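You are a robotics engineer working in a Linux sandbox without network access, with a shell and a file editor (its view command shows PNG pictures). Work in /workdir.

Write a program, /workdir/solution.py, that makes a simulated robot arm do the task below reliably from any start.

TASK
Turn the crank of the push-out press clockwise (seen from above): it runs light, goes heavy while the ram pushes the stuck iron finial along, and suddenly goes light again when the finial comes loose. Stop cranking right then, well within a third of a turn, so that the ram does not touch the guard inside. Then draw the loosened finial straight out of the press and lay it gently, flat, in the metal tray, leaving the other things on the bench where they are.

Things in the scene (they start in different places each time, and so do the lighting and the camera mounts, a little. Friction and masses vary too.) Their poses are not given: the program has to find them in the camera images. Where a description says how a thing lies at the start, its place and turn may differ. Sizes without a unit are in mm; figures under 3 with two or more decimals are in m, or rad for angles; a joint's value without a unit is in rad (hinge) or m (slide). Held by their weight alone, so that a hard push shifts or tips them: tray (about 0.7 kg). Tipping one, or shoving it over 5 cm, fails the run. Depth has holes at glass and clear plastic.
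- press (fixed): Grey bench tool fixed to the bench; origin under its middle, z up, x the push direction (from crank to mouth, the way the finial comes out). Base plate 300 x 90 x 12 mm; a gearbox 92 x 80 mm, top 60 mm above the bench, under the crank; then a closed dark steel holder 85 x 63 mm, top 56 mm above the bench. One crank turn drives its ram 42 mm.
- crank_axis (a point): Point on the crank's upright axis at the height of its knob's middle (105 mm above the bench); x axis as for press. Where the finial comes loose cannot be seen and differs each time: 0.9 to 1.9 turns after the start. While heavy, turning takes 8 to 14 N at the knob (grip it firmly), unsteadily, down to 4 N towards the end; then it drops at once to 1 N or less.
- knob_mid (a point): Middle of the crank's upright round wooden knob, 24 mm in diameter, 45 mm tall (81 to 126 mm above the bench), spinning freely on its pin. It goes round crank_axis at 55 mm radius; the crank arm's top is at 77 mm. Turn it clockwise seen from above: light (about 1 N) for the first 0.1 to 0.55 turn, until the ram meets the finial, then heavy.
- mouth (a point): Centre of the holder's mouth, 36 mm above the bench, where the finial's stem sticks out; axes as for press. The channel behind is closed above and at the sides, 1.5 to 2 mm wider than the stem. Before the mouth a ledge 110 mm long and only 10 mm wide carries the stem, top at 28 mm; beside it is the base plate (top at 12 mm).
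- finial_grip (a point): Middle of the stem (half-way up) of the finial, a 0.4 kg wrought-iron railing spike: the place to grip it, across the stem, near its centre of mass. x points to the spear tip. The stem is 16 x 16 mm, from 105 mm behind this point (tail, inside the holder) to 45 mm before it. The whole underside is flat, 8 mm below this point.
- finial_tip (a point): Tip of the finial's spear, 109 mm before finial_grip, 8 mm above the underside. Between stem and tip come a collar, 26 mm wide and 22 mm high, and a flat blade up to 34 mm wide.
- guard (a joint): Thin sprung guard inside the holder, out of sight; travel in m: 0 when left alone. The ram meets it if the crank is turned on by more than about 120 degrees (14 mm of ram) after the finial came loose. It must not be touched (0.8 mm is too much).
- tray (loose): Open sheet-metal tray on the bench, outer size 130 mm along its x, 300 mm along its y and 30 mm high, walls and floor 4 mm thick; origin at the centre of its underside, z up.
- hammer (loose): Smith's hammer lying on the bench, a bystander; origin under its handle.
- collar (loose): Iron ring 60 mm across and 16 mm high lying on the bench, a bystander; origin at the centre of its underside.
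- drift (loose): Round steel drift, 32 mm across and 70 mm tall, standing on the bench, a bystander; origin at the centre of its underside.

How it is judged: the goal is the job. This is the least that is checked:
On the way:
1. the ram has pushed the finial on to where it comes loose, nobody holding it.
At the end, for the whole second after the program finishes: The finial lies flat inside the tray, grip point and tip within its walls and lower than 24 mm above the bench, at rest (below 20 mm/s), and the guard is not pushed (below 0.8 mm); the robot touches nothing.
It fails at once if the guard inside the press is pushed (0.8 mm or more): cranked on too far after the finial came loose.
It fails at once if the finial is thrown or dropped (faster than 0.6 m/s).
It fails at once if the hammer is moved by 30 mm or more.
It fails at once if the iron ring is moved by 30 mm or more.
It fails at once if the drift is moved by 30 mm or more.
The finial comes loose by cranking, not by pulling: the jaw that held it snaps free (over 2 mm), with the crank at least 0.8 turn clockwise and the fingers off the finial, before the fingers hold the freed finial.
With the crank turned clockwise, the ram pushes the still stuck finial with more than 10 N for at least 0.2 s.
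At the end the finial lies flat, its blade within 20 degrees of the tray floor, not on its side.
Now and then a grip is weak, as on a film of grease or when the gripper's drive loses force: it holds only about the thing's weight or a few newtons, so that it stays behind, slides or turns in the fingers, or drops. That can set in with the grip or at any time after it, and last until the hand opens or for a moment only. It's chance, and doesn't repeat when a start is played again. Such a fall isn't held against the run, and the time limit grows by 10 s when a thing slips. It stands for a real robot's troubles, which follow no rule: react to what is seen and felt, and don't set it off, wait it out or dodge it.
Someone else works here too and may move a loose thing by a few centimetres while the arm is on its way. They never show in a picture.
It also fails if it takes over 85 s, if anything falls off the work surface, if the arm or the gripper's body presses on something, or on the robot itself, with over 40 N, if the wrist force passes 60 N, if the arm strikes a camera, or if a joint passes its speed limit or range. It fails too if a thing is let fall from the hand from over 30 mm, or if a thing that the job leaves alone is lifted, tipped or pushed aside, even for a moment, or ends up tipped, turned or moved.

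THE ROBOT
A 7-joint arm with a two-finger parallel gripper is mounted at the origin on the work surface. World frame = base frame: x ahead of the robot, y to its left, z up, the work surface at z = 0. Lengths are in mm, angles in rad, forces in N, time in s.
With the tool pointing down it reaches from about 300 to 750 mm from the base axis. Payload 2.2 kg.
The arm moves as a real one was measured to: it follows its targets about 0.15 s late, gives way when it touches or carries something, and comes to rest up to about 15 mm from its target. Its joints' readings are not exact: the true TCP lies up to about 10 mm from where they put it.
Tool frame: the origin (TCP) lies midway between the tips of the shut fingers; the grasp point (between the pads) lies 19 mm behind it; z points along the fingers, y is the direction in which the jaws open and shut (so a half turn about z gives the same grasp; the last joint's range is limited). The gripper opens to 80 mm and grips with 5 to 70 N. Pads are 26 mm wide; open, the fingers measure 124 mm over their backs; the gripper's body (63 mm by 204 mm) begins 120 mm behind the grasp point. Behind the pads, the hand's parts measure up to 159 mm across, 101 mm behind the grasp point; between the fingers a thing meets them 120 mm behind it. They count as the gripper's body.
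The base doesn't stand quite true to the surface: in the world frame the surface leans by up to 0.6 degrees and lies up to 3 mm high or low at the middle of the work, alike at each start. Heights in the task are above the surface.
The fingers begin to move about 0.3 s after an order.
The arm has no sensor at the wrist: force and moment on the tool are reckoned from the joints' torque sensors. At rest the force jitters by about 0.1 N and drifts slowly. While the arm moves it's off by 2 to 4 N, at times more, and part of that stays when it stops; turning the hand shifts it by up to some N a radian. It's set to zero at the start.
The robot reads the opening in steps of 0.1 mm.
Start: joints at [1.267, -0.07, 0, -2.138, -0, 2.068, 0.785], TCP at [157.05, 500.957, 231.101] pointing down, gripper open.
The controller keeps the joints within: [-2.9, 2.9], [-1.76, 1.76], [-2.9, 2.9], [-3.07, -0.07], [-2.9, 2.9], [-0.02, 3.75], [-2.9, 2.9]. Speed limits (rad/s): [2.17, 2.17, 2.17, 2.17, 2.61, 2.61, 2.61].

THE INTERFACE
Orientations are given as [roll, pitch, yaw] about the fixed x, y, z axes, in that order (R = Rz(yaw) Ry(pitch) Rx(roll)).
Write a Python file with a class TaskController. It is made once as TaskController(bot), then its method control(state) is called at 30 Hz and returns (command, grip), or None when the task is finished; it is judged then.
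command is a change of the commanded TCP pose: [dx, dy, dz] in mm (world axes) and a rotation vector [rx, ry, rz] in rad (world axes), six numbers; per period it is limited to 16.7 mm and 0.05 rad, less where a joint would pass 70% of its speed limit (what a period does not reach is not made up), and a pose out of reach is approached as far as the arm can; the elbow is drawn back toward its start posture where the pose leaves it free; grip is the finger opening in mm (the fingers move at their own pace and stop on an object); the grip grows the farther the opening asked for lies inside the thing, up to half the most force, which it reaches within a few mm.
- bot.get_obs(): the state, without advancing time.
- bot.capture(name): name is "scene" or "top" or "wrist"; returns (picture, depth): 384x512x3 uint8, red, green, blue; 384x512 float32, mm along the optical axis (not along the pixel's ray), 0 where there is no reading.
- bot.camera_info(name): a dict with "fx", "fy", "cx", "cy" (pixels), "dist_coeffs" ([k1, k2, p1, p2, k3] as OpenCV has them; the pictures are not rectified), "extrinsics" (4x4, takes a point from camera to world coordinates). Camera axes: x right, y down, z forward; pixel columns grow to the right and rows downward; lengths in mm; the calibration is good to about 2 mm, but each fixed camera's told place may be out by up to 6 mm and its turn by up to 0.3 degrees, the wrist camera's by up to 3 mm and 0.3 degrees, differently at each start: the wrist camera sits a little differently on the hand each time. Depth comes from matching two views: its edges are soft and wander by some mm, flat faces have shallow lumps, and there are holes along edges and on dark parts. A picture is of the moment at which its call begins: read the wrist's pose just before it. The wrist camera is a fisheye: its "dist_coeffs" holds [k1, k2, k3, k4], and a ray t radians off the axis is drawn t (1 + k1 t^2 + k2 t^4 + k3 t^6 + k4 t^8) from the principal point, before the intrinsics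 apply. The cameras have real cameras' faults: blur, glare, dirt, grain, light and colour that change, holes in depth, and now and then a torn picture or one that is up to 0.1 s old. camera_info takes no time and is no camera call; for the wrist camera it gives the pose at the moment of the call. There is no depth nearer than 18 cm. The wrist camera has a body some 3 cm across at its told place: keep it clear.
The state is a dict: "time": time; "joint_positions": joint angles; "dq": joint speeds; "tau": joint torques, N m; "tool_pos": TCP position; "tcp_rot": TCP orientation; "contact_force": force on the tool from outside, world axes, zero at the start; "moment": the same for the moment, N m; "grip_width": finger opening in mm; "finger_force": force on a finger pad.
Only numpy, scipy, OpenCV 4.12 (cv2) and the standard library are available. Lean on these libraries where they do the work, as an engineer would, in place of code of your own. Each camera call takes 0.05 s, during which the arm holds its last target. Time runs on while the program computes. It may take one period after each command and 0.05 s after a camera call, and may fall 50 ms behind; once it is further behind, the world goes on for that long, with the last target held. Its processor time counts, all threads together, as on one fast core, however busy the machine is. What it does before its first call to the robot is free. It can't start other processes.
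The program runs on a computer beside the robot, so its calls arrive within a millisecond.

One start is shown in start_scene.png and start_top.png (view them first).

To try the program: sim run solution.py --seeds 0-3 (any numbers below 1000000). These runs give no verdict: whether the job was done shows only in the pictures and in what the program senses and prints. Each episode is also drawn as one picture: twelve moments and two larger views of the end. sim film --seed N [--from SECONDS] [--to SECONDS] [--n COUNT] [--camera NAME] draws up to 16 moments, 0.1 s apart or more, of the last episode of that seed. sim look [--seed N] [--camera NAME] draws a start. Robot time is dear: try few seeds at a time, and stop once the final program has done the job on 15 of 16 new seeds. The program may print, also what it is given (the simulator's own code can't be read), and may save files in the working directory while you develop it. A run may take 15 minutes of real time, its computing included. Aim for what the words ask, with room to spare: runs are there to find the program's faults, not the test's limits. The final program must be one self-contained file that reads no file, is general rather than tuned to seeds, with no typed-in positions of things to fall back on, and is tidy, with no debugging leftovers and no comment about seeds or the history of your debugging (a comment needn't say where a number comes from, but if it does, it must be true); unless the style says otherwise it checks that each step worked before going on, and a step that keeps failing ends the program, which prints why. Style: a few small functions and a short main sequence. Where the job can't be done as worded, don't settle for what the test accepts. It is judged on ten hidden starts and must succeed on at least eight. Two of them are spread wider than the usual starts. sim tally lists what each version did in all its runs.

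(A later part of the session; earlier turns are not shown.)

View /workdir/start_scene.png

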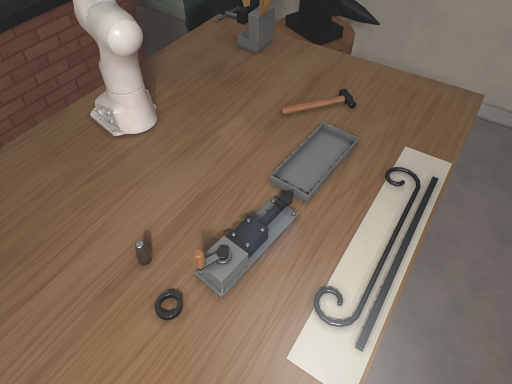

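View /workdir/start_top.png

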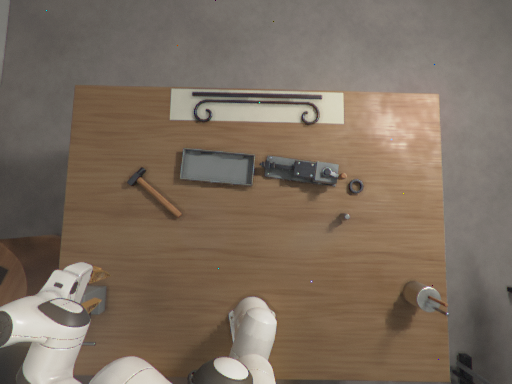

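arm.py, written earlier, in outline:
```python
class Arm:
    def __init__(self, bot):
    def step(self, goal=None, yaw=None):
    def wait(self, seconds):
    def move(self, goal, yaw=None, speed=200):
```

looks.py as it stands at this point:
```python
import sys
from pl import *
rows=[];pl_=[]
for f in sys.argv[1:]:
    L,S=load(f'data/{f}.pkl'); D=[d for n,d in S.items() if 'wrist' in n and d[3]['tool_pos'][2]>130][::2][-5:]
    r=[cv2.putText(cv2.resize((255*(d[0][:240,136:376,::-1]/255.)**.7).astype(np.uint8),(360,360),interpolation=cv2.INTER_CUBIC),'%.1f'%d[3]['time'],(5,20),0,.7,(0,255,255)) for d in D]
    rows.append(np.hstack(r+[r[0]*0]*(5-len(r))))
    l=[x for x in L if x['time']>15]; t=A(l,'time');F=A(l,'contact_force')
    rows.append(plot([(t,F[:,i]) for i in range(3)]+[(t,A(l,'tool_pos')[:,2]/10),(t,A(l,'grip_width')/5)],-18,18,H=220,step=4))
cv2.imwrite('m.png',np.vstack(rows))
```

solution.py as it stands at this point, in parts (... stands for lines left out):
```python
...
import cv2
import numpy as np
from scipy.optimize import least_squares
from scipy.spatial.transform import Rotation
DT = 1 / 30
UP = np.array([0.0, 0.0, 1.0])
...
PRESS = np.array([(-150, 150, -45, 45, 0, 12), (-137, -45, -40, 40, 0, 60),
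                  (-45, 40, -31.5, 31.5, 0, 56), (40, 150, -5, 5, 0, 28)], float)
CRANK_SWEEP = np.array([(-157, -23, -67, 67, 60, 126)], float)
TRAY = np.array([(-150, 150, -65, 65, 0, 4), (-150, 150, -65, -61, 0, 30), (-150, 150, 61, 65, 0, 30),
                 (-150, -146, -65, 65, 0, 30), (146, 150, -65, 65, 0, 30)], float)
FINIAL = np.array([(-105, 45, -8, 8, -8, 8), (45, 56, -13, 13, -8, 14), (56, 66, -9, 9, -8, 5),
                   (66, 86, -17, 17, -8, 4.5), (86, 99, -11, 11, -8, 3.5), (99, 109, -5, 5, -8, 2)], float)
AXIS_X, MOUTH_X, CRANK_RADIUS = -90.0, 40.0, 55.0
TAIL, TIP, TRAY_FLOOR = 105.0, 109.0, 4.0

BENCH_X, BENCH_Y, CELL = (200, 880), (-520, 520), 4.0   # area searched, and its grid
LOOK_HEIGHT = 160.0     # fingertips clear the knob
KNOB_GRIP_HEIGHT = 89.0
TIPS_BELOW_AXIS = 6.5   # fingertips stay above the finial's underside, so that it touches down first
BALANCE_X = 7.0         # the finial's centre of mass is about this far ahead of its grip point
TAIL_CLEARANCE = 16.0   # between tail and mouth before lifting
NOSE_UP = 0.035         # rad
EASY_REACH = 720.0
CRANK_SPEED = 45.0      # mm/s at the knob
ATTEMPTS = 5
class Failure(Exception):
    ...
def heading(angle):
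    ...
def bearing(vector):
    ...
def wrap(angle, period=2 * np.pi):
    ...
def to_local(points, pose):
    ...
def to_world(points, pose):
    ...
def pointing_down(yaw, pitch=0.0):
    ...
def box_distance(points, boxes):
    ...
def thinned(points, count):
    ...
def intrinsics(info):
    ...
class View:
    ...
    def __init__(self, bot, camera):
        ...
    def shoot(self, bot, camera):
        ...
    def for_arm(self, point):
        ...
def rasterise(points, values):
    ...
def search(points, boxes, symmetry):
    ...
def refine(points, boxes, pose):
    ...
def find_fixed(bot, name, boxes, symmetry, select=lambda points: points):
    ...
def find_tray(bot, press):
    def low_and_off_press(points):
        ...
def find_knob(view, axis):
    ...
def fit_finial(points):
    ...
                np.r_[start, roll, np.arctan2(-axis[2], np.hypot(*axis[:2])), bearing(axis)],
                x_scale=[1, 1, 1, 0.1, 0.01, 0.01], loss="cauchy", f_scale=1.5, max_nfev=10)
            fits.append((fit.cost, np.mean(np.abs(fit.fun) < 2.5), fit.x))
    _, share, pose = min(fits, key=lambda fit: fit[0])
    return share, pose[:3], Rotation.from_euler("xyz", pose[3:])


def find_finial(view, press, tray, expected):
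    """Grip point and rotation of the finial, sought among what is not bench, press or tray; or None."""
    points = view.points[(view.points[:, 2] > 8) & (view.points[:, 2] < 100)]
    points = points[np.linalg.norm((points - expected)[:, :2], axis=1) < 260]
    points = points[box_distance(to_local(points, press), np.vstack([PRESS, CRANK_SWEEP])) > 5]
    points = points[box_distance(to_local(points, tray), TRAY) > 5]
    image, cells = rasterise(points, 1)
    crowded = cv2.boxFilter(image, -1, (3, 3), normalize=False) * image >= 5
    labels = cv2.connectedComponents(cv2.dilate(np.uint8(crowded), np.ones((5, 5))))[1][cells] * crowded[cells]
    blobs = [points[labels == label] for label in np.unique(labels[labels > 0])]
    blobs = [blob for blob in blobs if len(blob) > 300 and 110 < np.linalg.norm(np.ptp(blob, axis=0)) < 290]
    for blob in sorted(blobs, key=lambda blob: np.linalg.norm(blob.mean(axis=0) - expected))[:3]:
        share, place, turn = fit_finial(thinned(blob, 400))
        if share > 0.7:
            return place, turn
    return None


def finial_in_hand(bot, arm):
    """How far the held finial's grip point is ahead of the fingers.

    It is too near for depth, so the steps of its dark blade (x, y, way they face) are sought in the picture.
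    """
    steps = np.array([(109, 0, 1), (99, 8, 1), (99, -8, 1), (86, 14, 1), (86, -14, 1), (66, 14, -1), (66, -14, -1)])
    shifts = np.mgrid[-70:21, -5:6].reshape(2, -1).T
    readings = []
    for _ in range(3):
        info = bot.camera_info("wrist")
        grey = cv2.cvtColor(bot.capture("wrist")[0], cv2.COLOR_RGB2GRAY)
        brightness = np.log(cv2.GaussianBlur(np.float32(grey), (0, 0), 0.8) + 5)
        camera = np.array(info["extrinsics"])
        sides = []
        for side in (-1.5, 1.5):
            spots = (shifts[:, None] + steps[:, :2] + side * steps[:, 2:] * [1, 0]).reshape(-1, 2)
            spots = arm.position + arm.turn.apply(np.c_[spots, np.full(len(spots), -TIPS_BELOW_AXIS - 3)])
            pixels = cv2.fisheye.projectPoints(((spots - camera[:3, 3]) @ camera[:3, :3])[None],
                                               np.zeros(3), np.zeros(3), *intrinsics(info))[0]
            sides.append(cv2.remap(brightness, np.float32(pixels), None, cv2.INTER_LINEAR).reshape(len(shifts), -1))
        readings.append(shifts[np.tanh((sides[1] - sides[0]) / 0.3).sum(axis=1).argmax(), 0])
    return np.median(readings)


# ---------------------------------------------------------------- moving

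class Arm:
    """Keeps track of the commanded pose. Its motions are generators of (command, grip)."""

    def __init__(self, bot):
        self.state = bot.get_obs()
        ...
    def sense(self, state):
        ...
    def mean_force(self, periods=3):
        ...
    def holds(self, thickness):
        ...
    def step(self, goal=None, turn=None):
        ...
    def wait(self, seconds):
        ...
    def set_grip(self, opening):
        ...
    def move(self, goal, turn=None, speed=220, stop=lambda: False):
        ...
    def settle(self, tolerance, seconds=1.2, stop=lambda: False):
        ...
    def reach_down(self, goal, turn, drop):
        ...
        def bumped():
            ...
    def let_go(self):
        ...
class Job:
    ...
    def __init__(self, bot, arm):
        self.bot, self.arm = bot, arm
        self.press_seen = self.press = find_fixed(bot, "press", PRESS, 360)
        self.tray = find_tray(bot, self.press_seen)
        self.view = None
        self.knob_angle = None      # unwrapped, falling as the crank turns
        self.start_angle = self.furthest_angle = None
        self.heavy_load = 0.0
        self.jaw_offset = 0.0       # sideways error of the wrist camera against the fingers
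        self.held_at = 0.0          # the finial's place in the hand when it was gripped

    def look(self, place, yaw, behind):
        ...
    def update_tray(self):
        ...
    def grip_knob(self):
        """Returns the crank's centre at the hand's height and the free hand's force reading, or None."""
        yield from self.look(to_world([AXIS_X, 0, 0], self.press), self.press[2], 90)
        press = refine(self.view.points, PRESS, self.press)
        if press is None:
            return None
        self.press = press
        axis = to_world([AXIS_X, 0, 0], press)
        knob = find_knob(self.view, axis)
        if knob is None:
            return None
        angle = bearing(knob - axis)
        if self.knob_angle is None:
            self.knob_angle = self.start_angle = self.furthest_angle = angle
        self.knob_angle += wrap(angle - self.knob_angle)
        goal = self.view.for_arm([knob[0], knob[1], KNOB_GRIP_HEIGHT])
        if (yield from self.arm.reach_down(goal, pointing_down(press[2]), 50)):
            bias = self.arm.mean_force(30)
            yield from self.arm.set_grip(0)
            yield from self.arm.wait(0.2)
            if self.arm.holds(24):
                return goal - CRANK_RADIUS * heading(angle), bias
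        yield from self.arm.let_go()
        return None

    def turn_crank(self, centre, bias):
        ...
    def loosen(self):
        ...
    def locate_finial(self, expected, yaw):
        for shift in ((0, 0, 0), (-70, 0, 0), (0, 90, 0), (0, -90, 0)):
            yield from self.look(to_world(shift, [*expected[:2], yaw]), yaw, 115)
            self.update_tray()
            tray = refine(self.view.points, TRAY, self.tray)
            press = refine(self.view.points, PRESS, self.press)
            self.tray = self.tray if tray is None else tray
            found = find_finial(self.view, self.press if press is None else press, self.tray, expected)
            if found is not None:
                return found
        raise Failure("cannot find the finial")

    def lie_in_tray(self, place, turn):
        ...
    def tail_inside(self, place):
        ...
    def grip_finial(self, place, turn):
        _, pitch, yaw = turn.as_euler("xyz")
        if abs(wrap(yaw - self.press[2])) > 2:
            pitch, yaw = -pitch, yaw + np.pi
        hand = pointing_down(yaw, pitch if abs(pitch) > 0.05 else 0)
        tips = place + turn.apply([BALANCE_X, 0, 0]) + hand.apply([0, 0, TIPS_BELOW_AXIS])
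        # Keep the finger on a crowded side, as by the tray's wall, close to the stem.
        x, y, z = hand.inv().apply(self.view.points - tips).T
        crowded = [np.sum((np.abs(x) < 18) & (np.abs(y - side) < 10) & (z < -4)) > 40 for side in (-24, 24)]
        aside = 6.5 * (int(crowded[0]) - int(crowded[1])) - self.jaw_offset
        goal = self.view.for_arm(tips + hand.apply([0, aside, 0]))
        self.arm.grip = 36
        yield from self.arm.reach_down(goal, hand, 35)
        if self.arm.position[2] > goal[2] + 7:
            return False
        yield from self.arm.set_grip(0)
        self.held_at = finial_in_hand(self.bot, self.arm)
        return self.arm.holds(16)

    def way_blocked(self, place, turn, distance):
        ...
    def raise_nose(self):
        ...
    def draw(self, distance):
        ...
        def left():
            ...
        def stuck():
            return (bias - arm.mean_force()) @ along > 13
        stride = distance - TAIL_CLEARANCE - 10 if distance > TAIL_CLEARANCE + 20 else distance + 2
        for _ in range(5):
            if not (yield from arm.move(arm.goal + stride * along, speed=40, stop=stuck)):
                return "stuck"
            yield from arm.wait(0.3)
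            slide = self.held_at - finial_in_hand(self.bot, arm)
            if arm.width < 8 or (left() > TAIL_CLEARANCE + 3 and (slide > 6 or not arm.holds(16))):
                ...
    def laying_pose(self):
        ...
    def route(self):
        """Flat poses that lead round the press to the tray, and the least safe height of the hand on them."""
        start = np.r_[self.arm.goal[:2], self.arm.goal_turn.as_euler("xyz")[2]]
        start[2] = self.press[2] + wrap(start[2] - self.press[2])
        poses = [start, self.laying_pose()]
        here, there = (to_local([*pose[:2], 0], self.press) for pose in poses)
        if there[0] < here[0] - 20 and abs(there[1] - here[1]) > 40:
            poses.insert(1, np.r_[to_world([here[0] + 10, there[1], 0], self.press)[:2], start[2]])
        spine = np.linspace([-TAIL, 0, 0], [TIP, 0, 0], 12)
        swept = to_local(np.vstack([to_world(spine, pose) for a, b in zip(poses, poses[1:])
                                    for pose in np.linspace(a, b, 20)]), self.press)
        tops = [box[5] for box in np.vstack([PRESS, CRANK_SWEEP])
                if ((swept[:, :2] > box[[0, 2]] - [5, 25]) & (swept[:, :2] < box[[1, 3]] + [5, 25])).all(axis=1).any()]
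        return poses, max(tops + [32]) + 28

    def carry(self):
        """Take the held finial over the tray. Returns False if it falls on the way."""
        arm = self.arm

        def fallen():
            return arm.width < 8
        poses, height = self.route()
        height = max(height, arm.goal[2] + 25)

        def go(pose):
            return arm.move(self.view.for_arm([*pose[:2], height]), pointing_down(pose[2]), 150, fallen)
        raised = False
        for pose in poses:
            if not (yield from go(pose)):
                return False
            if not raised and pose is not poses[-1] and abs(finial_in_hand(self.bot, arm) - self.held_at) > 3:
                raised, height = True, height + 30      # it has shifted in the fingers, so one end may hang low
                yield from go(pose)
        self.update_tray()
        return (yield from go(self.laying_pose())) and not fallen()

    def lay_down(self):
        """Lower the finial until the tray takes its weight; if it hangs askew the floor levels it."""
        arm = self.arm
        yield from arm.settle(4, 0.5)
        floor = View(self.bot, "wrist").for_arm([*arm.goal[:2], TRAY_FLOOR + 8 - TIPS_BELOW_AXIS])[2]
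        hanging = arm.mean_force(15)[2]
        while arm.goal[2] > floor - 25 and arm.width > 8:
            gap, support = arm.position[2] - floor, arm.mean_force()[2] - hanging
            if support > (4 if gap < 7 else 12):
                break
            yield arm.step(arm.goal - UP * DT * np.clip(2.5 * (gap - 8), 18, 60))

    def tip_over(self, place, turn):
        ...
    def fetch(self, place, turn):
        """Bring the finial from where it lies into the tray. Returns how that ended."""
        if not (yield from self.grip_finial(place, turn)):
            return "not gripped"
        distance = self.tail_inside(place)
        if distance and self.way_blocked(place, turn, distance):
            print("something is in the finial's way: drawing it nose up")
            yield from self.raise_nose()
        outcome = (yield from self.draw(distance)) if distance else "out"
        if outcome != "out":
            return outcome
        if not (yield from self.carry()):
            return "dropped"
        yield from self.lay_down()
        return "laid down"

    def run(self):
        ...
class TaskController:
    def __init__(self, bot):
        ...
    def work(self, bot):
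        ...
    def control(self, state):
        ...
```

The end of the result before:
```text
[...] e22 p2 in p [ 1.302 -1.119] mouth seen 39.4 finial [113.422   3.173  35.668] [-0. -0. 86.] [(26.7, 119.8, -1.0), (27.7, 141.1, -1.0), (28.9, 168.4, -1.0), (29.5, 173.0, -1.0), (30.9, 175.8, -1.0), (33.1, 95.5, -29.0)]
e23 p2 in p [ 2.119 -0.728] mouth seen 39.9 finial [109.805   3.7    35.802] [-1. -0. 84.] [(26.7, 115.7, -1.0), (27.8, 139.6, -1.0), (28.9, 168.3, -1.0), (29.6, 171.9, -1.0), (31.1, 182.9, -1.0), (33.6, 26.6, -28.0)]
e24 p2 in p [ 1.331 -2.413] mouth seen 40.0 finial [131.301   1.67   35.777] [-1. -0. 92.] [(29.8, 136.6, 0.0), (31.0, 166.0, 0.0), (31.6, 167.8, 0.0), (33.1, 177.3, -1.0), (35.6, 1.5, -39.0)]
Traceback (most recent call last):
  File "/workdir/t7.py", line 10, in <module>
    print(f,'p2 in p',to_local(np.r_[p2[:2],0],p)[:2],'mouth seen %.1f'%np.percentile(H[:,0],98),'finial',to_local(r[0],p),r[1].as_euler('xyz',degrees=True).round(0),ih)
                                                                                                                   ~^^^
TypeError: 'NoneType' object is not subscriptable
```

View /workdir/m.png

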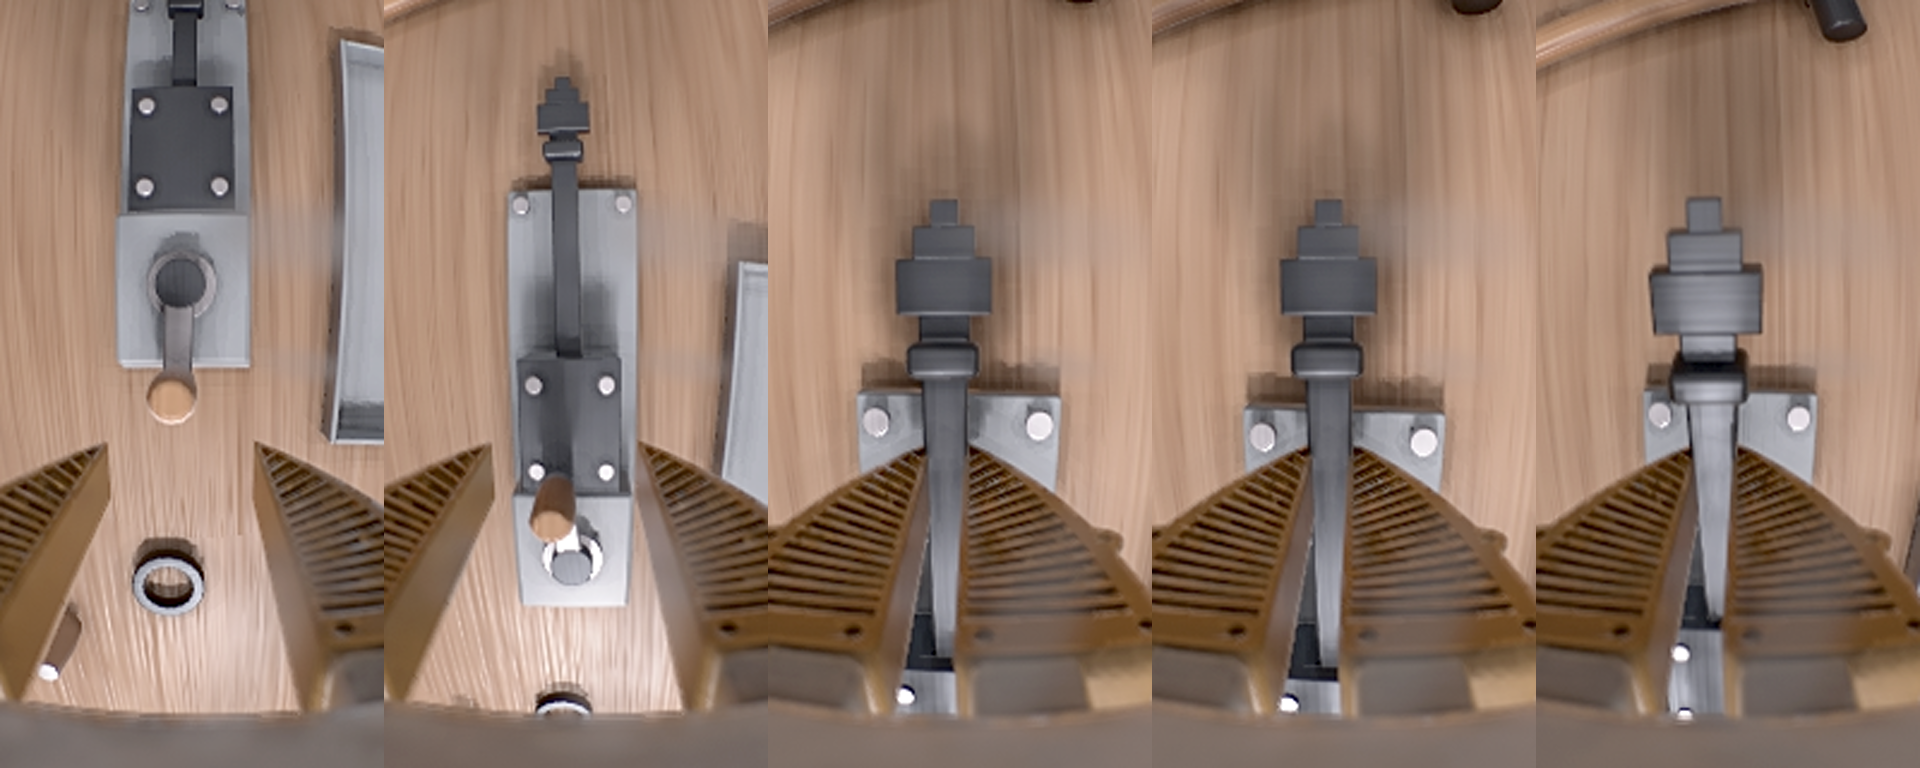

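```bash
cd /workdir; cat > t8.py <<'E'
exec(open('t3.py').read().split("for f in")[0])
import glob
def scores(d,mode):
    im,_,info,o=d; pos=o['tool_pos']; turn=Rotation.from_euler('xyz',o['tcp_rot'])
    old=[(109,0,1,0),(99,8,1,0),(99,-8,1,0),(86,14,1,0),(86,-14,1,0),(66,14,-1,0),(66,-14,-1,0)]
    half=[(109,2,1,0),(99,8,1,0),(86,14,1,0),(66,14,-1,0),(69,17,0,1),(76,17,0,1),(83,17,0,1),(89,11,0,1),(96,11,0,1),(102,5,0,1),(106,5,0,1)]
    E=np.array(old if mode=='old' else half+[(x,-y,a,-b) for x,y,a,b in half],float)
    shifts=np.mgrid[-70:11,-6:7].reshape(2,-1).T
    g=cv2.cvtColor(im,cv2.COLOR_RGB2GRAY) if mode in('old','grey') else im[...,0]
    B=np.log(cv2.GaussianBlur(np.float32(g),(0,0),.8)+5); cam=info['extrinsics']; sd=[]
    for side in(-1.5,1.5):
        sp=(shifts[:,None]+E[:,:2]+side*E[:,2:]).reshape(-1,2); sp=pos+turn.apply(np.c_[sp,np.full(len(sp),-9.5)])
        px=cv2.fisheye.projectPoints(((sp-cam[:3,3])@cam[:3,:3])[None],np.zeros(3),np.zeros(3),*intrinsics(info))[0]
        sd.append(cv2.remap(B,np.float32(px).reshape(len(shifts),-1,2),None,cv2.INTER_LINEAR))
    s=np.tanh((sd[1]-sd[0])/(.3 if mode=='old' else .15)).mean(1); b=shifts[s.argmax(),0]
    return b,s.max(),s[abs(shifts[:,0]-b)>8].max()
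for n in list(range(7,36)):
    L,S=load(f'data/e{n}.pkl'); D=[d for k,d in S.items() if 'wrist' in k and 8<d[3]['grip_width']<16 and d[3]['finger_force']>20]
    print(n,end=' ')
    for m in('old','grey','red'):
        R=np.array([scores(d,m) for d in D]); print(m,'x[%d,%d] top %.2f margin %.2f |'%(R[:,0].min(),R[:,0].max(),R[:,1].min(),(R[:,1]-R[:,2]).min()),end=' ')
    print(R[::3,0].astype(int) if n in (9,35) else '',R[::3,1] if n in (9,35) else '')
E
python3 t8.py
```

```text
7 old x[4,5] top 0.68 margin 0.09 | grey x[4,5] top 0.93 margin 0.34 | red x[4,5] top 0.98 margin 0.41 |  
8 old x[5,6] top 0.72 margin 0.24 | grey x[5,6] top 0.86 margin 0.27 | red x[5,5] top 0.96 margin 0.35 |  
9 old x[-3,5] top 0.48 margin 0.14 | grey x[-8,5] top 0.54 margin 0.05 | red x[-8,5] top 0.54 margin 0.04 | [ 5 -4 -3 -8] [0.997 0.739 0.782 0.541]
10 old x[4,4] top 0.91 margin 0.44 | grey x[4,4] top 0.98 margin 0.39 | red x[4,4] top 1.00 margin 0.37 |  
11 old x[-59,-2] top 0.56 margin 0.17 | grey x[-70,-2] top 0.67 margin 0.07 | red x[-70,-2] top 0.66 margin 0.01 |  
12 old x[-2,-1] top 0.68 margin 0.04 | grey x[-2,-1] top 0.80 margin 0.15 | red x[-3,-2] top 0.98 margin 0.33 |  
13 old x[-4,-1] top 0.96 margin 0.27 | grey x[-4,-1] top 1.00 margin 0.30 | red x[-4,-1] top 1.00 margin 0.31 |  
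14 old x[-60,-2] top 0.45 margin 0.00 | grey x[-49,-2] top 0.46 margin 0.00 | red x[-58,-2] top 0.46 margin 0.00 |  
15 old x[-14,-2] top 0.41 margin 0.04 | grey x[-4,-1] top 0.78 margin 0.17 | red x[-5,-1] top 0.86 margin 0.26 |  
16 old x[-2,-1] top 0.79 margin 0.15 | grey x[-2,-1] top 0.85 margin 0.25 | red x[-2,-1] top 0.99 margin 0.42 |  
17 old x[-2,-2] top 0.59 margin 0.15 | grey x[-2,-1] top 0.74 margin 0.07 | red x[-2,-1] top 0.97 margin 0.32 |  
18 old x[-1,0] top 0.65 margin 0.11 | grey x[-1,0] top 0.79 margin 0.20 | red x[-1,0] top 0.93 margin 0.35 |  
19 old x[-2,-2] top 0.84 margin 0.51 | grey x[-2,-1] top 0.97 margin 0.48 | red x[-2,-2] top 0.99 margin 0.49 |  
20 old x[-1,-1] top 0.79 margin 0.25 | grey x[-1,0] top 0.96 margin 0.28 | red x[-1,0] top 0.99 margin 0.32 |  
21 old x[-4,-2] top 0.74 margin 0.25 | grey x[-3,-2] top 0.92 margin 0.22 | red x[-4,-2] top 0.97 margin 0.29 |  
22 old x[-44,-1] top 0.51 margin 0.03 | grey x[-1,0] top 0.65 margin 0.15 | red x[-2,0] top 0.88 margin 0.29 |  
23 old x[-1,-1] top 0.80 margin 0.29 | grey x[-1,-1] top 0.92 margin 0.29 | red x[-1,-1] top 0.98 margin 0.36 |  
24 old x[-1,0] top 0.84 margin 0.25 | grey x[-1,0] top 0.82 margin 0.21 | red x[-1,0] top 0.95 margin 0.31 |  
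25 old x[-2,0] top 0.59 margin 0.10 | grey x[-2,0] top 0.71 margin 0.12 | red x[-2,0] top 0.83 margin 0.21 |  
26 old x[-2,-2] top 0.94 margin 0.39 | grey x[-2,-2] top 1.00 margin 0.41 | red x[-2,-2] top 1.00 margin 0.42 |  
27 old x[-4,-4] top 0.66 margin 0.24 | grey x[-4,-4] top 0.89 margin 0.39 | red x[-4,-4] top 0.98 margin 0.44 |  
28 old x[-2,-1] top 0.61 margin 0.07 | grey x[-2,-1] top 0.80 margin 0.24 | red x[-2,-1] top 0.96 margin 0.41 |  
29 old x[-2,-1] top 0.92 margin 0.42 | grey x[-2,0] top 0.98 margin 0.33 | red x[-2,-1] top 1.00 margin 0.35 |  
30 old x[-2,-2] top 0.85 margin 0.22 | grey x[-2,-1] top 0.92 margin 0.34 | red x[-2,-2] top 0.99 margin 0.37 |  
31 old x[-3,-2] top 0.77 margin 0.06 | grey x[-3,-2] top 0.87 margin 0.20 | red x[-3,-2] top 0.97 margin 0.32 |  
32 old x[-2,-1] top 0.79 margin 0.07 | grey x[-2,-1] top 0.90 margin 0.15 | red x[-2,-2] top 1.00 margin 0.30 |  
33 old x[-1,-1] top 0.70 margin 0.20 | grey x[-1,-1] top 0.91 margin 0.37 | red x[-1,-1] top 0.98 margin 0.42 |  
34 old x[-3,-3] top 0.69 margin 0.40 | grey x[-3,-2] top 0.88 margin 0.42 | red x[-3,-3] top 0.97 margin 0.44 |  
35 old x[-46,-1] top 0.50 margin 0.00 | grey x[-57,10] top 0.40 margin 0.01 | red x[-57,10] top 0.40 margin 0.02 | [ -2  -2 -52 -57] [0.982 0.98  0.497 0.407]
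```

```bash
cd /workdir; python3 - <<'E'
s=open('solution.py').read()
def rep(a,b):
    global s
    assert s.count(a)==1,a
    s=s.replace(a,b)
a=s.index("def finial_in_hand"); b=s.index("# ---------------------------------------------------------------- moving")
s=s[:a]+'''def finial_in_hand(bot, arm):
    """How far the held finial's grip point is ahead of the fingers; None if the blade's outline is not seen.

    It is too near for depth, so the outline is sought in the red channel, where iron is darkest against the wood.
    """
    outline = np.vstack([BLADE_EDGE, BLADE_EDGE * [1, -1, 1, -1]])
    shifts = np.mgrid[-70:11, -6:7].reshape(2, -1).T
    readings = []
    for _ in range(3):
        info = bot.camera_info("wrist")
        red = np.log(cv2.GaussianBlur(np.float32(bot.capture("wrist")[0][..., 0]), (0, 0), 0.8) + 5)
        camera = np.array(info["extrinsics"])
        spots = np.array([shifts[:, None] + outline[:, :2] + side * outline[:, 2:] for side in (-1.5, 1.5)])
        spots = np.insert(spots.reshape(-1, 2), 2, -TIPS_BELOW_AXIS - 3, axis=1)
        spots = (arm.position + arm.turn.apply(spots) - camera[:3, 3]) @ camera[:3, :3]
        pixels = cv2.fisheye.projectPoints(spots[None], np.zeros(3), np.zeros(3), *intrinsics(info))[0]
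        inside, outside = np.split(cv2.remap(red, np.float32(pixels).reshape(-1, len(outline), 2), None,
                                             cv2.INTER_LINEAR), 2)
        scores = np.tanh((outside - inside) / 0.15).mean(axis=1)
        readings.append((scores.max(), shifts[scores.argmax(), 0]))
    score, shift = max(readings)
    return shift if score > 0.7 else None


'''+s[b:]
rep("AXIS_X, MOUTH_X, CRANK_RADIUS =",'''# Spots on one half of the blade's outline: x, y and the outward direction.
BLADE_EDGE = np.array([(109, 2, 1, 0), (99, 8, 1, 0), (86, 14, 1, 0), (66, 14, -1, 0), (69, 17, 0, 1), (76, 17, 0, 1),
                       (83, 17, 0, 1), (89, 11, 0, 1), (96, 11, 0, 1), (102, 5, 0, 1), (106, 5, 0, 1)], float)
AXIS_X, MOUTH_X, CRANK_RADIUS =''')
rep('''        self.held_at = 0.0          # the finial's place in the hand when it was gripped
''','''        self.held_at = None         # the finial's place in the hand when it was gripped
        self.free_force = None      # force reading of the hand just before that
''')
rep('''        yield from self.arm.set_grip(0)
        self.held_at = finial_in_hand(self.bot, self.arm)
        return self.arm.holds(16)
''','''        self.free_force = self.arm.mean_force()
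        yield from self.arm.set_grip(0)
        self.held_at = finial_in_hand(self.bot, self.arm)
        return self.arm.holds(16)

    def slide(self):
        """How far the finial has slid back in the fingers since it was gripped; None if that cannot be seen."""
        now = finial_in_hand(self.bot, self.arm)
        return None if now is None or self.held_at is None else max(self.held_at - now, 0)
''')
rep("            slide = self.held_at - finial_in_hand(self.bot, arm)\n","            slide = self.slide() or slide\n")
a=s.index("    def carry(self)"); b=s.index("    def lay_down")
s=s[:a]+'''    def lift(self, height):
        """Raise the held finial. If it is caught, puts it back and returns False."""
        arm, start = self.arm, self.arm.goal

        def caught():
            return self.free_force[2] - arm.mean_force()[2] > 10
        if (yield from arm.move(self.view.for_arm([*start[:2], height]), speed=40, stop=caught)):
            yield from arm.wait(0.25)
            if not caught():
                return True
        yield from arm.move(start)
        return False

    def carry(self, poses, height):
        """Take the held finial over the tray. Returns False if it falls on the way."""
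        def fallen():
            return self.arm.width < 8

        def go(pose):
            return self.arm.move(self.view.for_arm([*pose[:2], height]), pointing_down(pose[2]), 150, fallen)
        slide = self.slide()
        if slide is None or slide > 3:      # it may have turned in the fingers, one end hanging low
            height += 30
        for pose in poses:
            if not (yield from go(pose)):
                return False
        self.update_tray()
        return (yield from go(self.laying_pose())) and not fallen()

'''+s[b:]
rep("        return poses, max(tops + [32]) + 28","        return poses, max(tops + [32, self.arm.goal[2]]) + 28")
rep('''        if not (yield from self.carry()):
''','''        poses, height = self.route()
        if not (yield from self.lift(height)):
            return "caught"
        if not (yield from self.carry(poses, height)):
''')
rep('''def find_finial(view, press, tray, expected):
    """Grip point and rotation of the finial, sought among what is not bench, press or tray; or None."""
    points = view.points[(view.points[:, 2] > 8) &''','''def find_finial(view, press, tray, expected, above):
    """Grip point and rotation of the finial, sought above a height among what is not press or tray; or None."""
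    points = view.points[(view.points[:, 2] > above) &''')
rep('''            found = find_finial(self.view, self.press if press is None else press, self.tray, expected)
            if found is not None:
                return found
''','''            for above in (8, 33):       # the second leaves out a tray rim that touches the finial in the press
                found = find_finial(self.view, self.press if press is None else press, self.tray, expected, above)
                if found is not None:
                    return found
''')
open('solution.py','w').write(s)
E
awk 'length>120' solution.py
python3 - <<'E'
exec(open('/workdir/t3.py').read().split("for f in")[0])
L,S=load('data/e25.pkl'); D=list(S.values())
ps=find_fixed(Bot(D[0],D[1]),'p',PRESS,360); p=refine(View(Bot(D[4],D[5]),'wrist').points,PRESS,ps)
v=View(Bot(D[6],D[7]),'wrist'); tr=find_tray(Bot(D[8],D[9]),ps)+np.r_[(p-ps)[:2],0]
for ab in (8,33): r=find_finial(v,p,tr,to_world([125,0,36],p),ab); print(ab,r and to_local(r[0],p))
L,S=load('data/e35.pkl'); D=list(S.values()); t=time.time(); print([finial_in_hand(Bot(*D[i:i+3]),Arm(Bot(D[i]))) for i in (10,13,16)],time.time()-t)
E
(cat solution.py harness.py; cat <<'E'
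_ti=Job.tail_inside; _n=set()
def ti(s,p):
    d=_ti(s,p)
    if not _n: _n.add(1); print('INJECT short draw'); return max(d-26,3)
    return d
Job.tail_inside=ti
E
) > dev2.py; cat solution.py harness.py > dev.py; sim run dev.py --seeds 5004 | grep -v drawn; sim run dev2.py --seeds 5012 | grep -v drawn; sim tally | tail -2; python3 looks.py e36 e37
```

View /workdir/m.png

```text
8 None
33 [129.064   1.788  35.959]
[np.int64(-2), np.int64(-2), None] 0.14080333709716797
seed 5004: ran (44.28 s, 0.78 s of it while the program computed)
  peaks (forces smoothed over 0.04 s; joint_speed as a share of its limit): {'wrist_N': 14.94, 'joint_speed': 0.44}
  printed:
    data/e36.pkl
    crank went light after 1.44 turns
    finial: laid down
    the finial lies flat in the tray
1 run
seed 5012: ran (51.82 s, 0.63 s of it while the program computed)
  peaks (forces smoothed over 0.04 s; joint_speed as a share of its limit): {'wrist_N': 12.93, 'joint_speed': 0.47}
  printed:
    data/e37.pkl
    crank went light after 1.01 turns
    INJECT short draw
    finial: caught
    finial: laid down
    the finial lies flat in the tray
1 run
version 14, dev2.py: 1 runs, on seeds 5012; peak wrist force 13 N, highest fall 0 mm, largest shift of a thing to be left alone 0 mm
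The program as it stands hasn't run.
```

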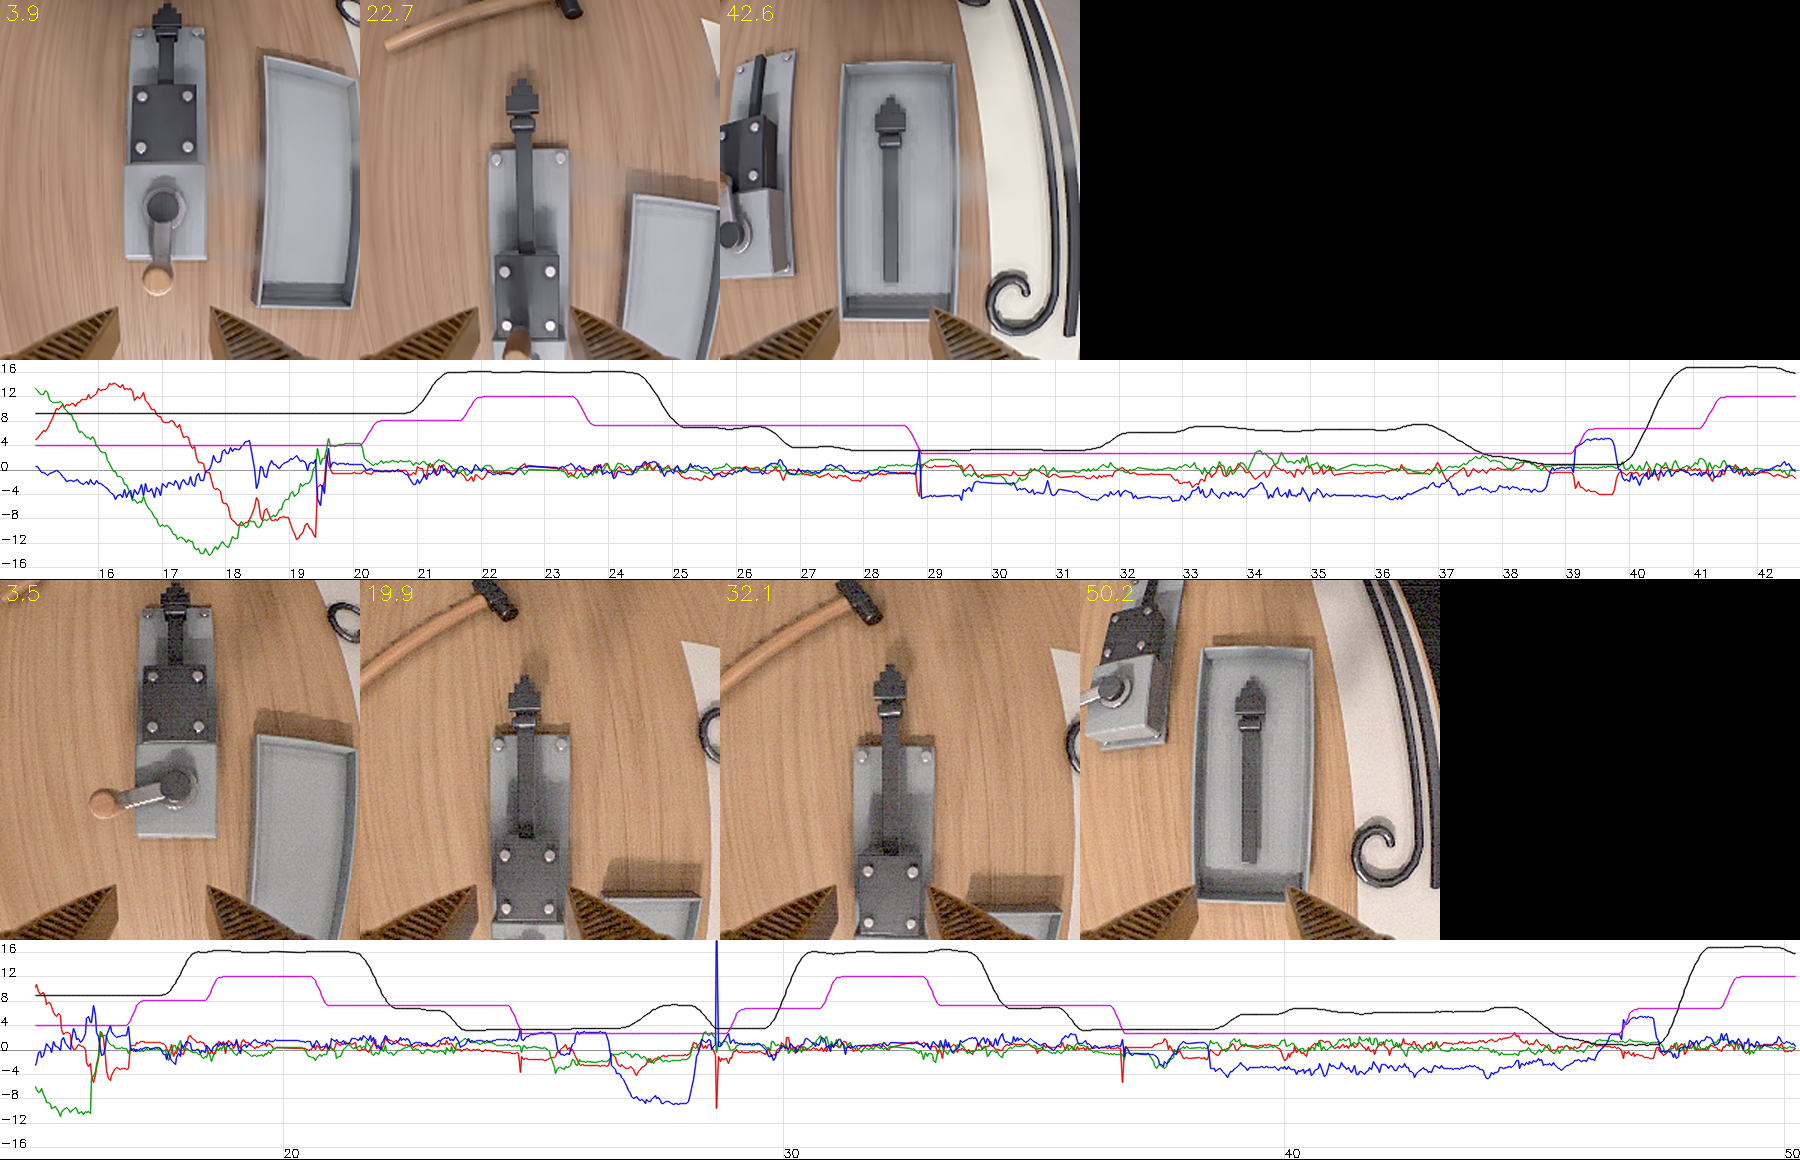

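```bash
cd /workdir; sed -i 's/arm.mean_force()\[2\] > 10$/arm.mean_force()[2] > 9/; s/yield from arm.move(start)$/yield from arm.move(start, speed=30)/' solution.py; grep -n "\[2\] > 9\|move(start" solution.py; sim run solution.py --seeds 7000-7015 | tee f1.txt | grep -v "drawn\|printed:"; sim tally | tail -1; python3 - <<'E'
import cv2,numpy as np,re
fs=re.findall(r'picture: (\S+)',open('f1.txt').read())
T=[cv2.resize(cv2.imread(f)[675+60:675+330,130:490],(480,360)) for f in fs]
cv2.imwrite('m2.png',np.vstack([np.hstack(T[i:i+4]) for i in range(0,16,4)]))
E
```

View /workdir/m2.png

```text
562:            return self.free_force[2] - arm.mean_force()[2] > 9
567:        yield from arm.move(start, speed=30)
seed 7000: ran (44.74 s, 0.54 s of it while the program computed)
  peaks (forces smoothed over 0.04 s; joint_speed as a share of its limit): {'wrist_N': 14.82, 'joint_speed': 0.42}
    crank went light after 1.52 turns
    finial: laid down
    the finial lies flat in the tray
seed 7001: ran (39.92 s, 0.38 s of it while the program computed)
  peaks (forces smoothed over 0.04 s; joint_speed as a share of its limit): {'wrist_N': 14.07, 'joint_speed': 0.45}
    crank went light after 0.99 turns
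    finial: laid down
    the finial lies flat in the tray
seed 7002: ran (47.18 s, 0.53 s of it while the program computed)
  peaks (forces smoothed over 0.04 s; joint_speed as a share of its limit): {'wrist_N': 16.18, 'joint_speed': 0.44}
    crank went light after 1.54 turns
    something is in the finial's way: drawing it nose up
    finial: laid down
    the finial lies flat in the tray
seed 7003: ran (41.98 s, 0.53 s of it while the program computed)
  peaks (forces smoothed over 0.04 s; joint_speed as a share of its limit): {'wrist_N': 16.06, 'joint_speed': 0.39}
    crank went light after 1.44 turns
    finial: laid down
    the finial lies flat in the tray
seed 7004: ran (39.19 s, 0.72 s of it while the program computed)
  peaks (forces smoothed over 0.04 s; joint_speed as a share of its limit): {'wrist_N': 13.9, 'joint_speed': 0.37}
    crank went light after 1.11 turns
    finial: laid down
    the finial lies flat in the tray
seed 7005: ran (40.62 s, 0.52 s of it while the program computed)
  peaks (forces smoothed over 0.04 s; joint_speed as a share of its limit): {'wrist_N': 13.33, 'joint_speed': 0.45}; upsets: ['tray was moved 30 mm at 22.7 s']
    crank went light after 1.23 turns
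    finial: laid down
    the finial lies flat in the tray
seed 7006: ran (42.83 s, 0.44 s of it while the program computed)
  peaks (forces smoothed over 0.04 s; joint_speed as a share of its limit): {'wrist_N': 13.26, 'joint_speed': 0.42}
    crank went light after 1.55 turns
    finial: laid down
    the finial lies flat in the tray
seed 7007: ran (41.21 s, 0.51 s of it while the program computed)
  peaks (forces smoothed over 0.04 s; joint_speed as a share of its limit): {'wrist_N': 14.51, 'joint_speed': 0.44}; upsets: ['tray was moved 20 mm at 23.1 s']
    crank went light after 1.05 turns
    finial: laid down
    the finial lies flat in the tray
seed 7008: ran (42.5 s, 0.58 s of it while the program computed)
  peaks (forces smoothed over 0.04 s; joint_speed as a share of its limit): {'wrist_N': 14.7, 'joint_speed': 0.38}
    crank went light after 1.50 turns
    finial: laid down
    the finial lies flat in the tray
seed 7009: ran (43.74 s, 0.56 s of it while the program computed)
  peaks (forces smoothed over 0.04 s; joint_speed as a share of its limit): {'wrist_N': 13.97, 'joint_speed': 0.41}
    crank went light after 1.48 turns
    finial: laid down
    the finial lies flat in the tray
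seed 7010: ran (43.93 s, 0.64 s of it while the program computed)
  peaks (forces smoothed over 0.04 s; joint_speed as a share of its limit): {'wrist_N': 15.92, 'joint_speed': 0.42}
    crank went light after 1.69 turns
    finial: laid down
    the finial lies flat in the tray
seed 7011: ran (44.91 s, 0.56 s of it while the program computed)
  peaks (forces smoothed over 0.04 s; joint_speed as a share of its limit): {'wrist_N': 14.98, 'joint_speed': 0.41}; upsets: ['tray was moved 20 mm at 10.5 s']
    crank went light after 1.69 turns
    finial: laid down
    the finial lies flat in the tray
seed 7012: ran (41.76 s, 0.72 s of it while the program computed)
  peaks (forces smoothed over 0.04 s; joint_speed as a share of its limit): {'wrist_N': 15.27, 'joint_speed': 0.36}
    crank went light after 1.50 turns
    finial: laid down
    the finial lies flat in the tray
seed 7013: ran (43.18 s, 0.67 s of it while the program computed)
  peaks (forces smoothed over 0.04 s; joint_speed as a share of its limit): {'wrist_N': 15.9, 'joint_speed': 0.4}
    crank went light after 1.64 turns
    finial: laid down
    the finial lies flat in the tray
seed 7014: ran (44.22 s, 0.63 s of it while the program computed)
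  peaks (forces smoothed over 0.04 s; joint_speed as a share of its limit): {'wrist_N': 15.99, 'joint_speed': 0.42}
    crank went light after 1.60 turns
    finial: laid down
    the finial lies flat in the tray
seed 7015: ran (44.79 s, 0.64 s of it while the program computed)
  peaks (forces smoothed over 0.04 s; joint_speed as a share of its limit): {'wrist_N': 14.55, 'joint_speed': 0.43}; upsets: ['tray was moved 25 mm at 4.4 s']
    crank went light after 1.63 turns
    finial: laid down
    the finial lies flat in the tray
16 run
version 15, solution.py as it stands: 16 runs, on seeds 7000-7015; peak wrist force 16 N, highest fall 0 mm, largest shift of a thing to be left alone 0 mm
```

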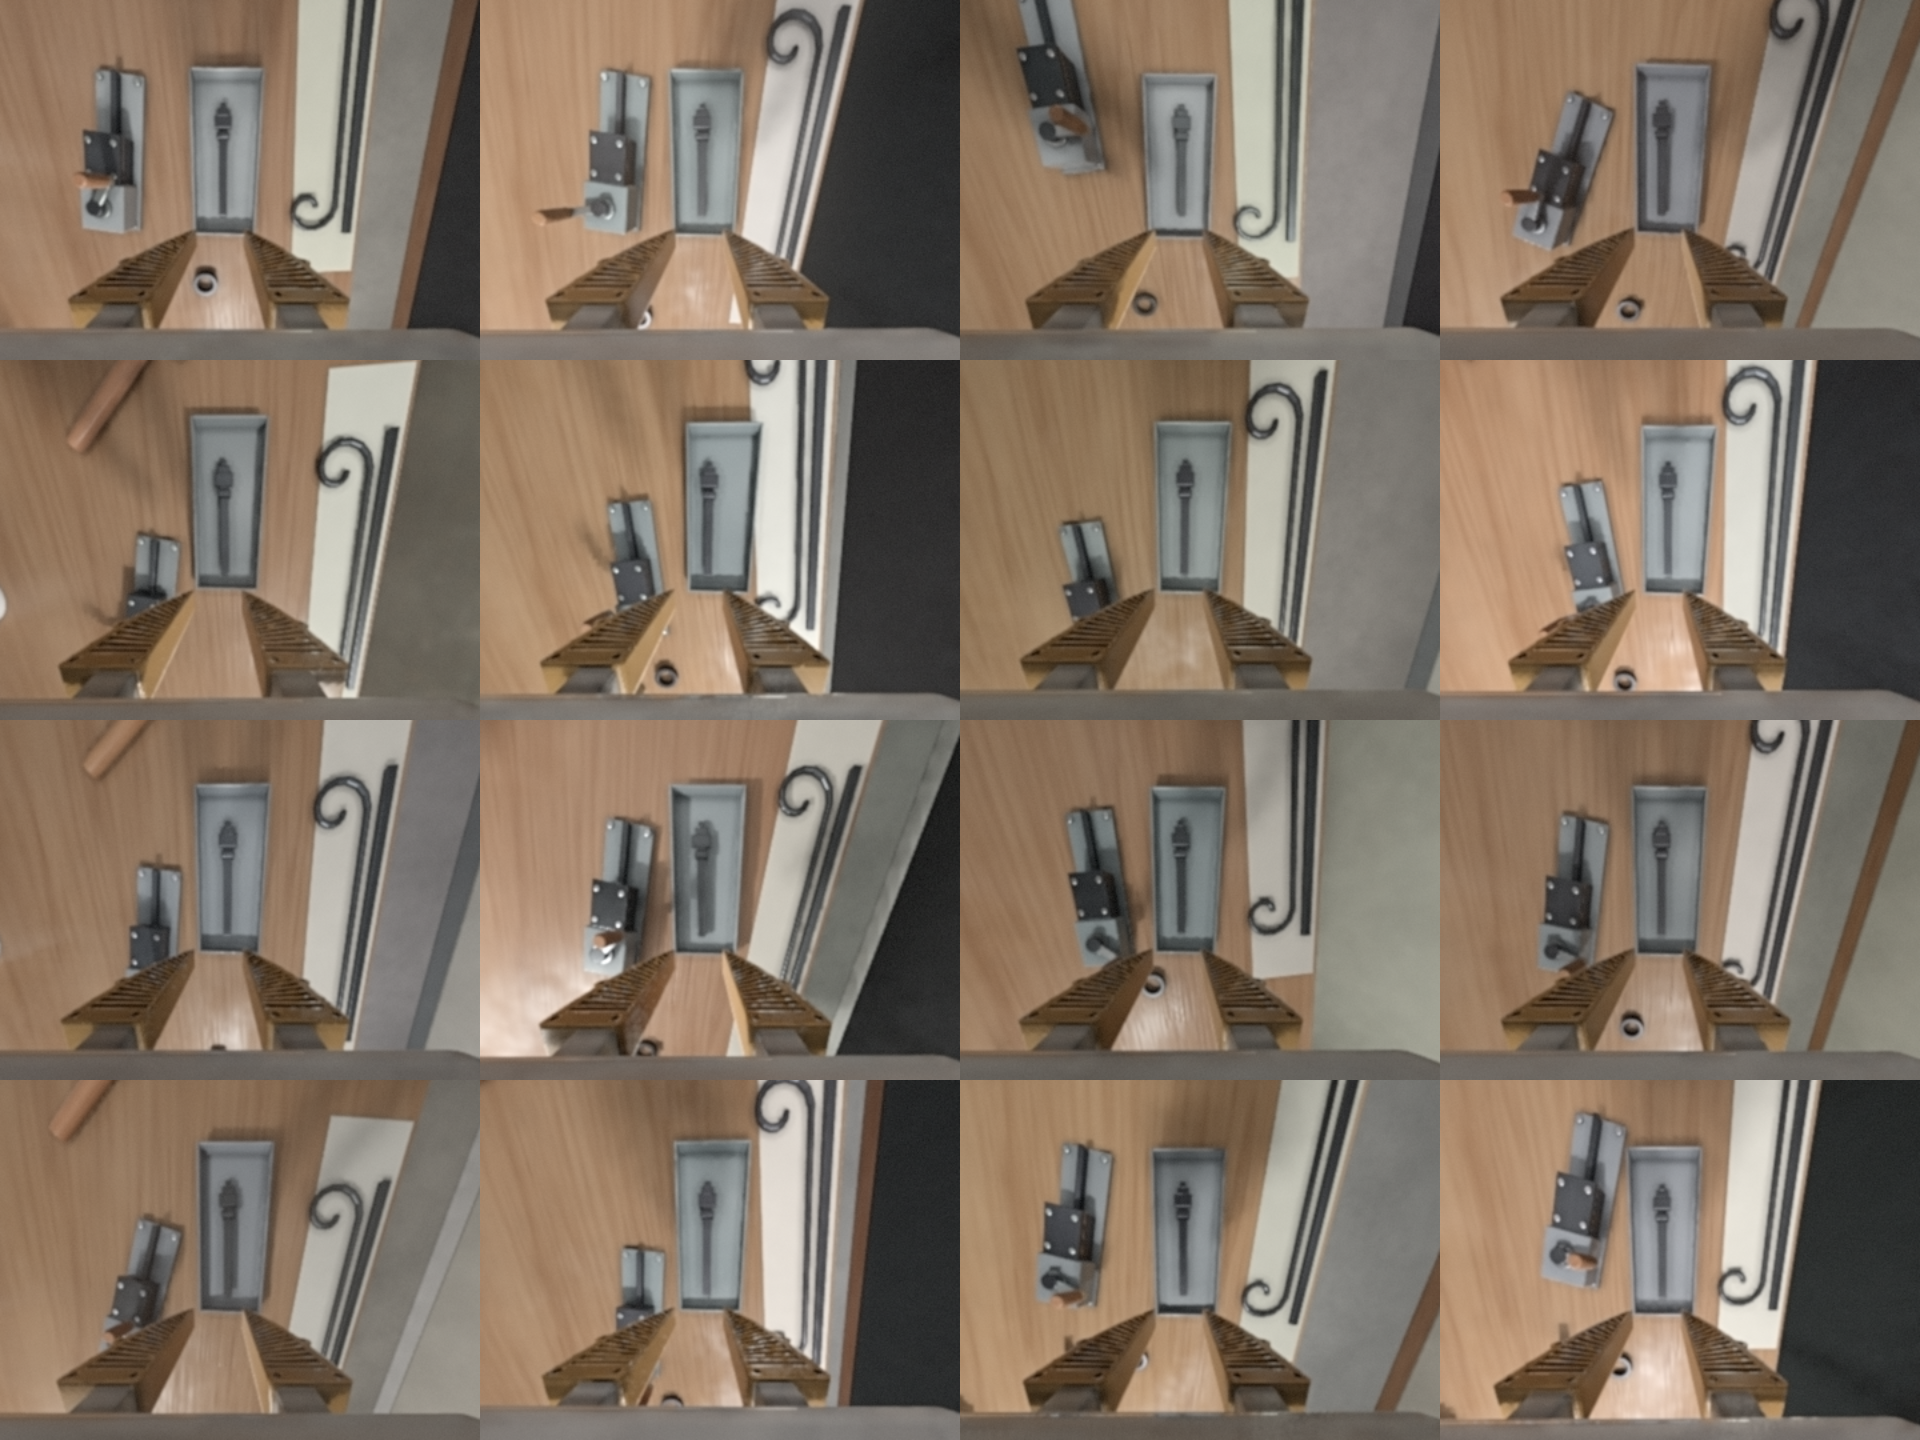

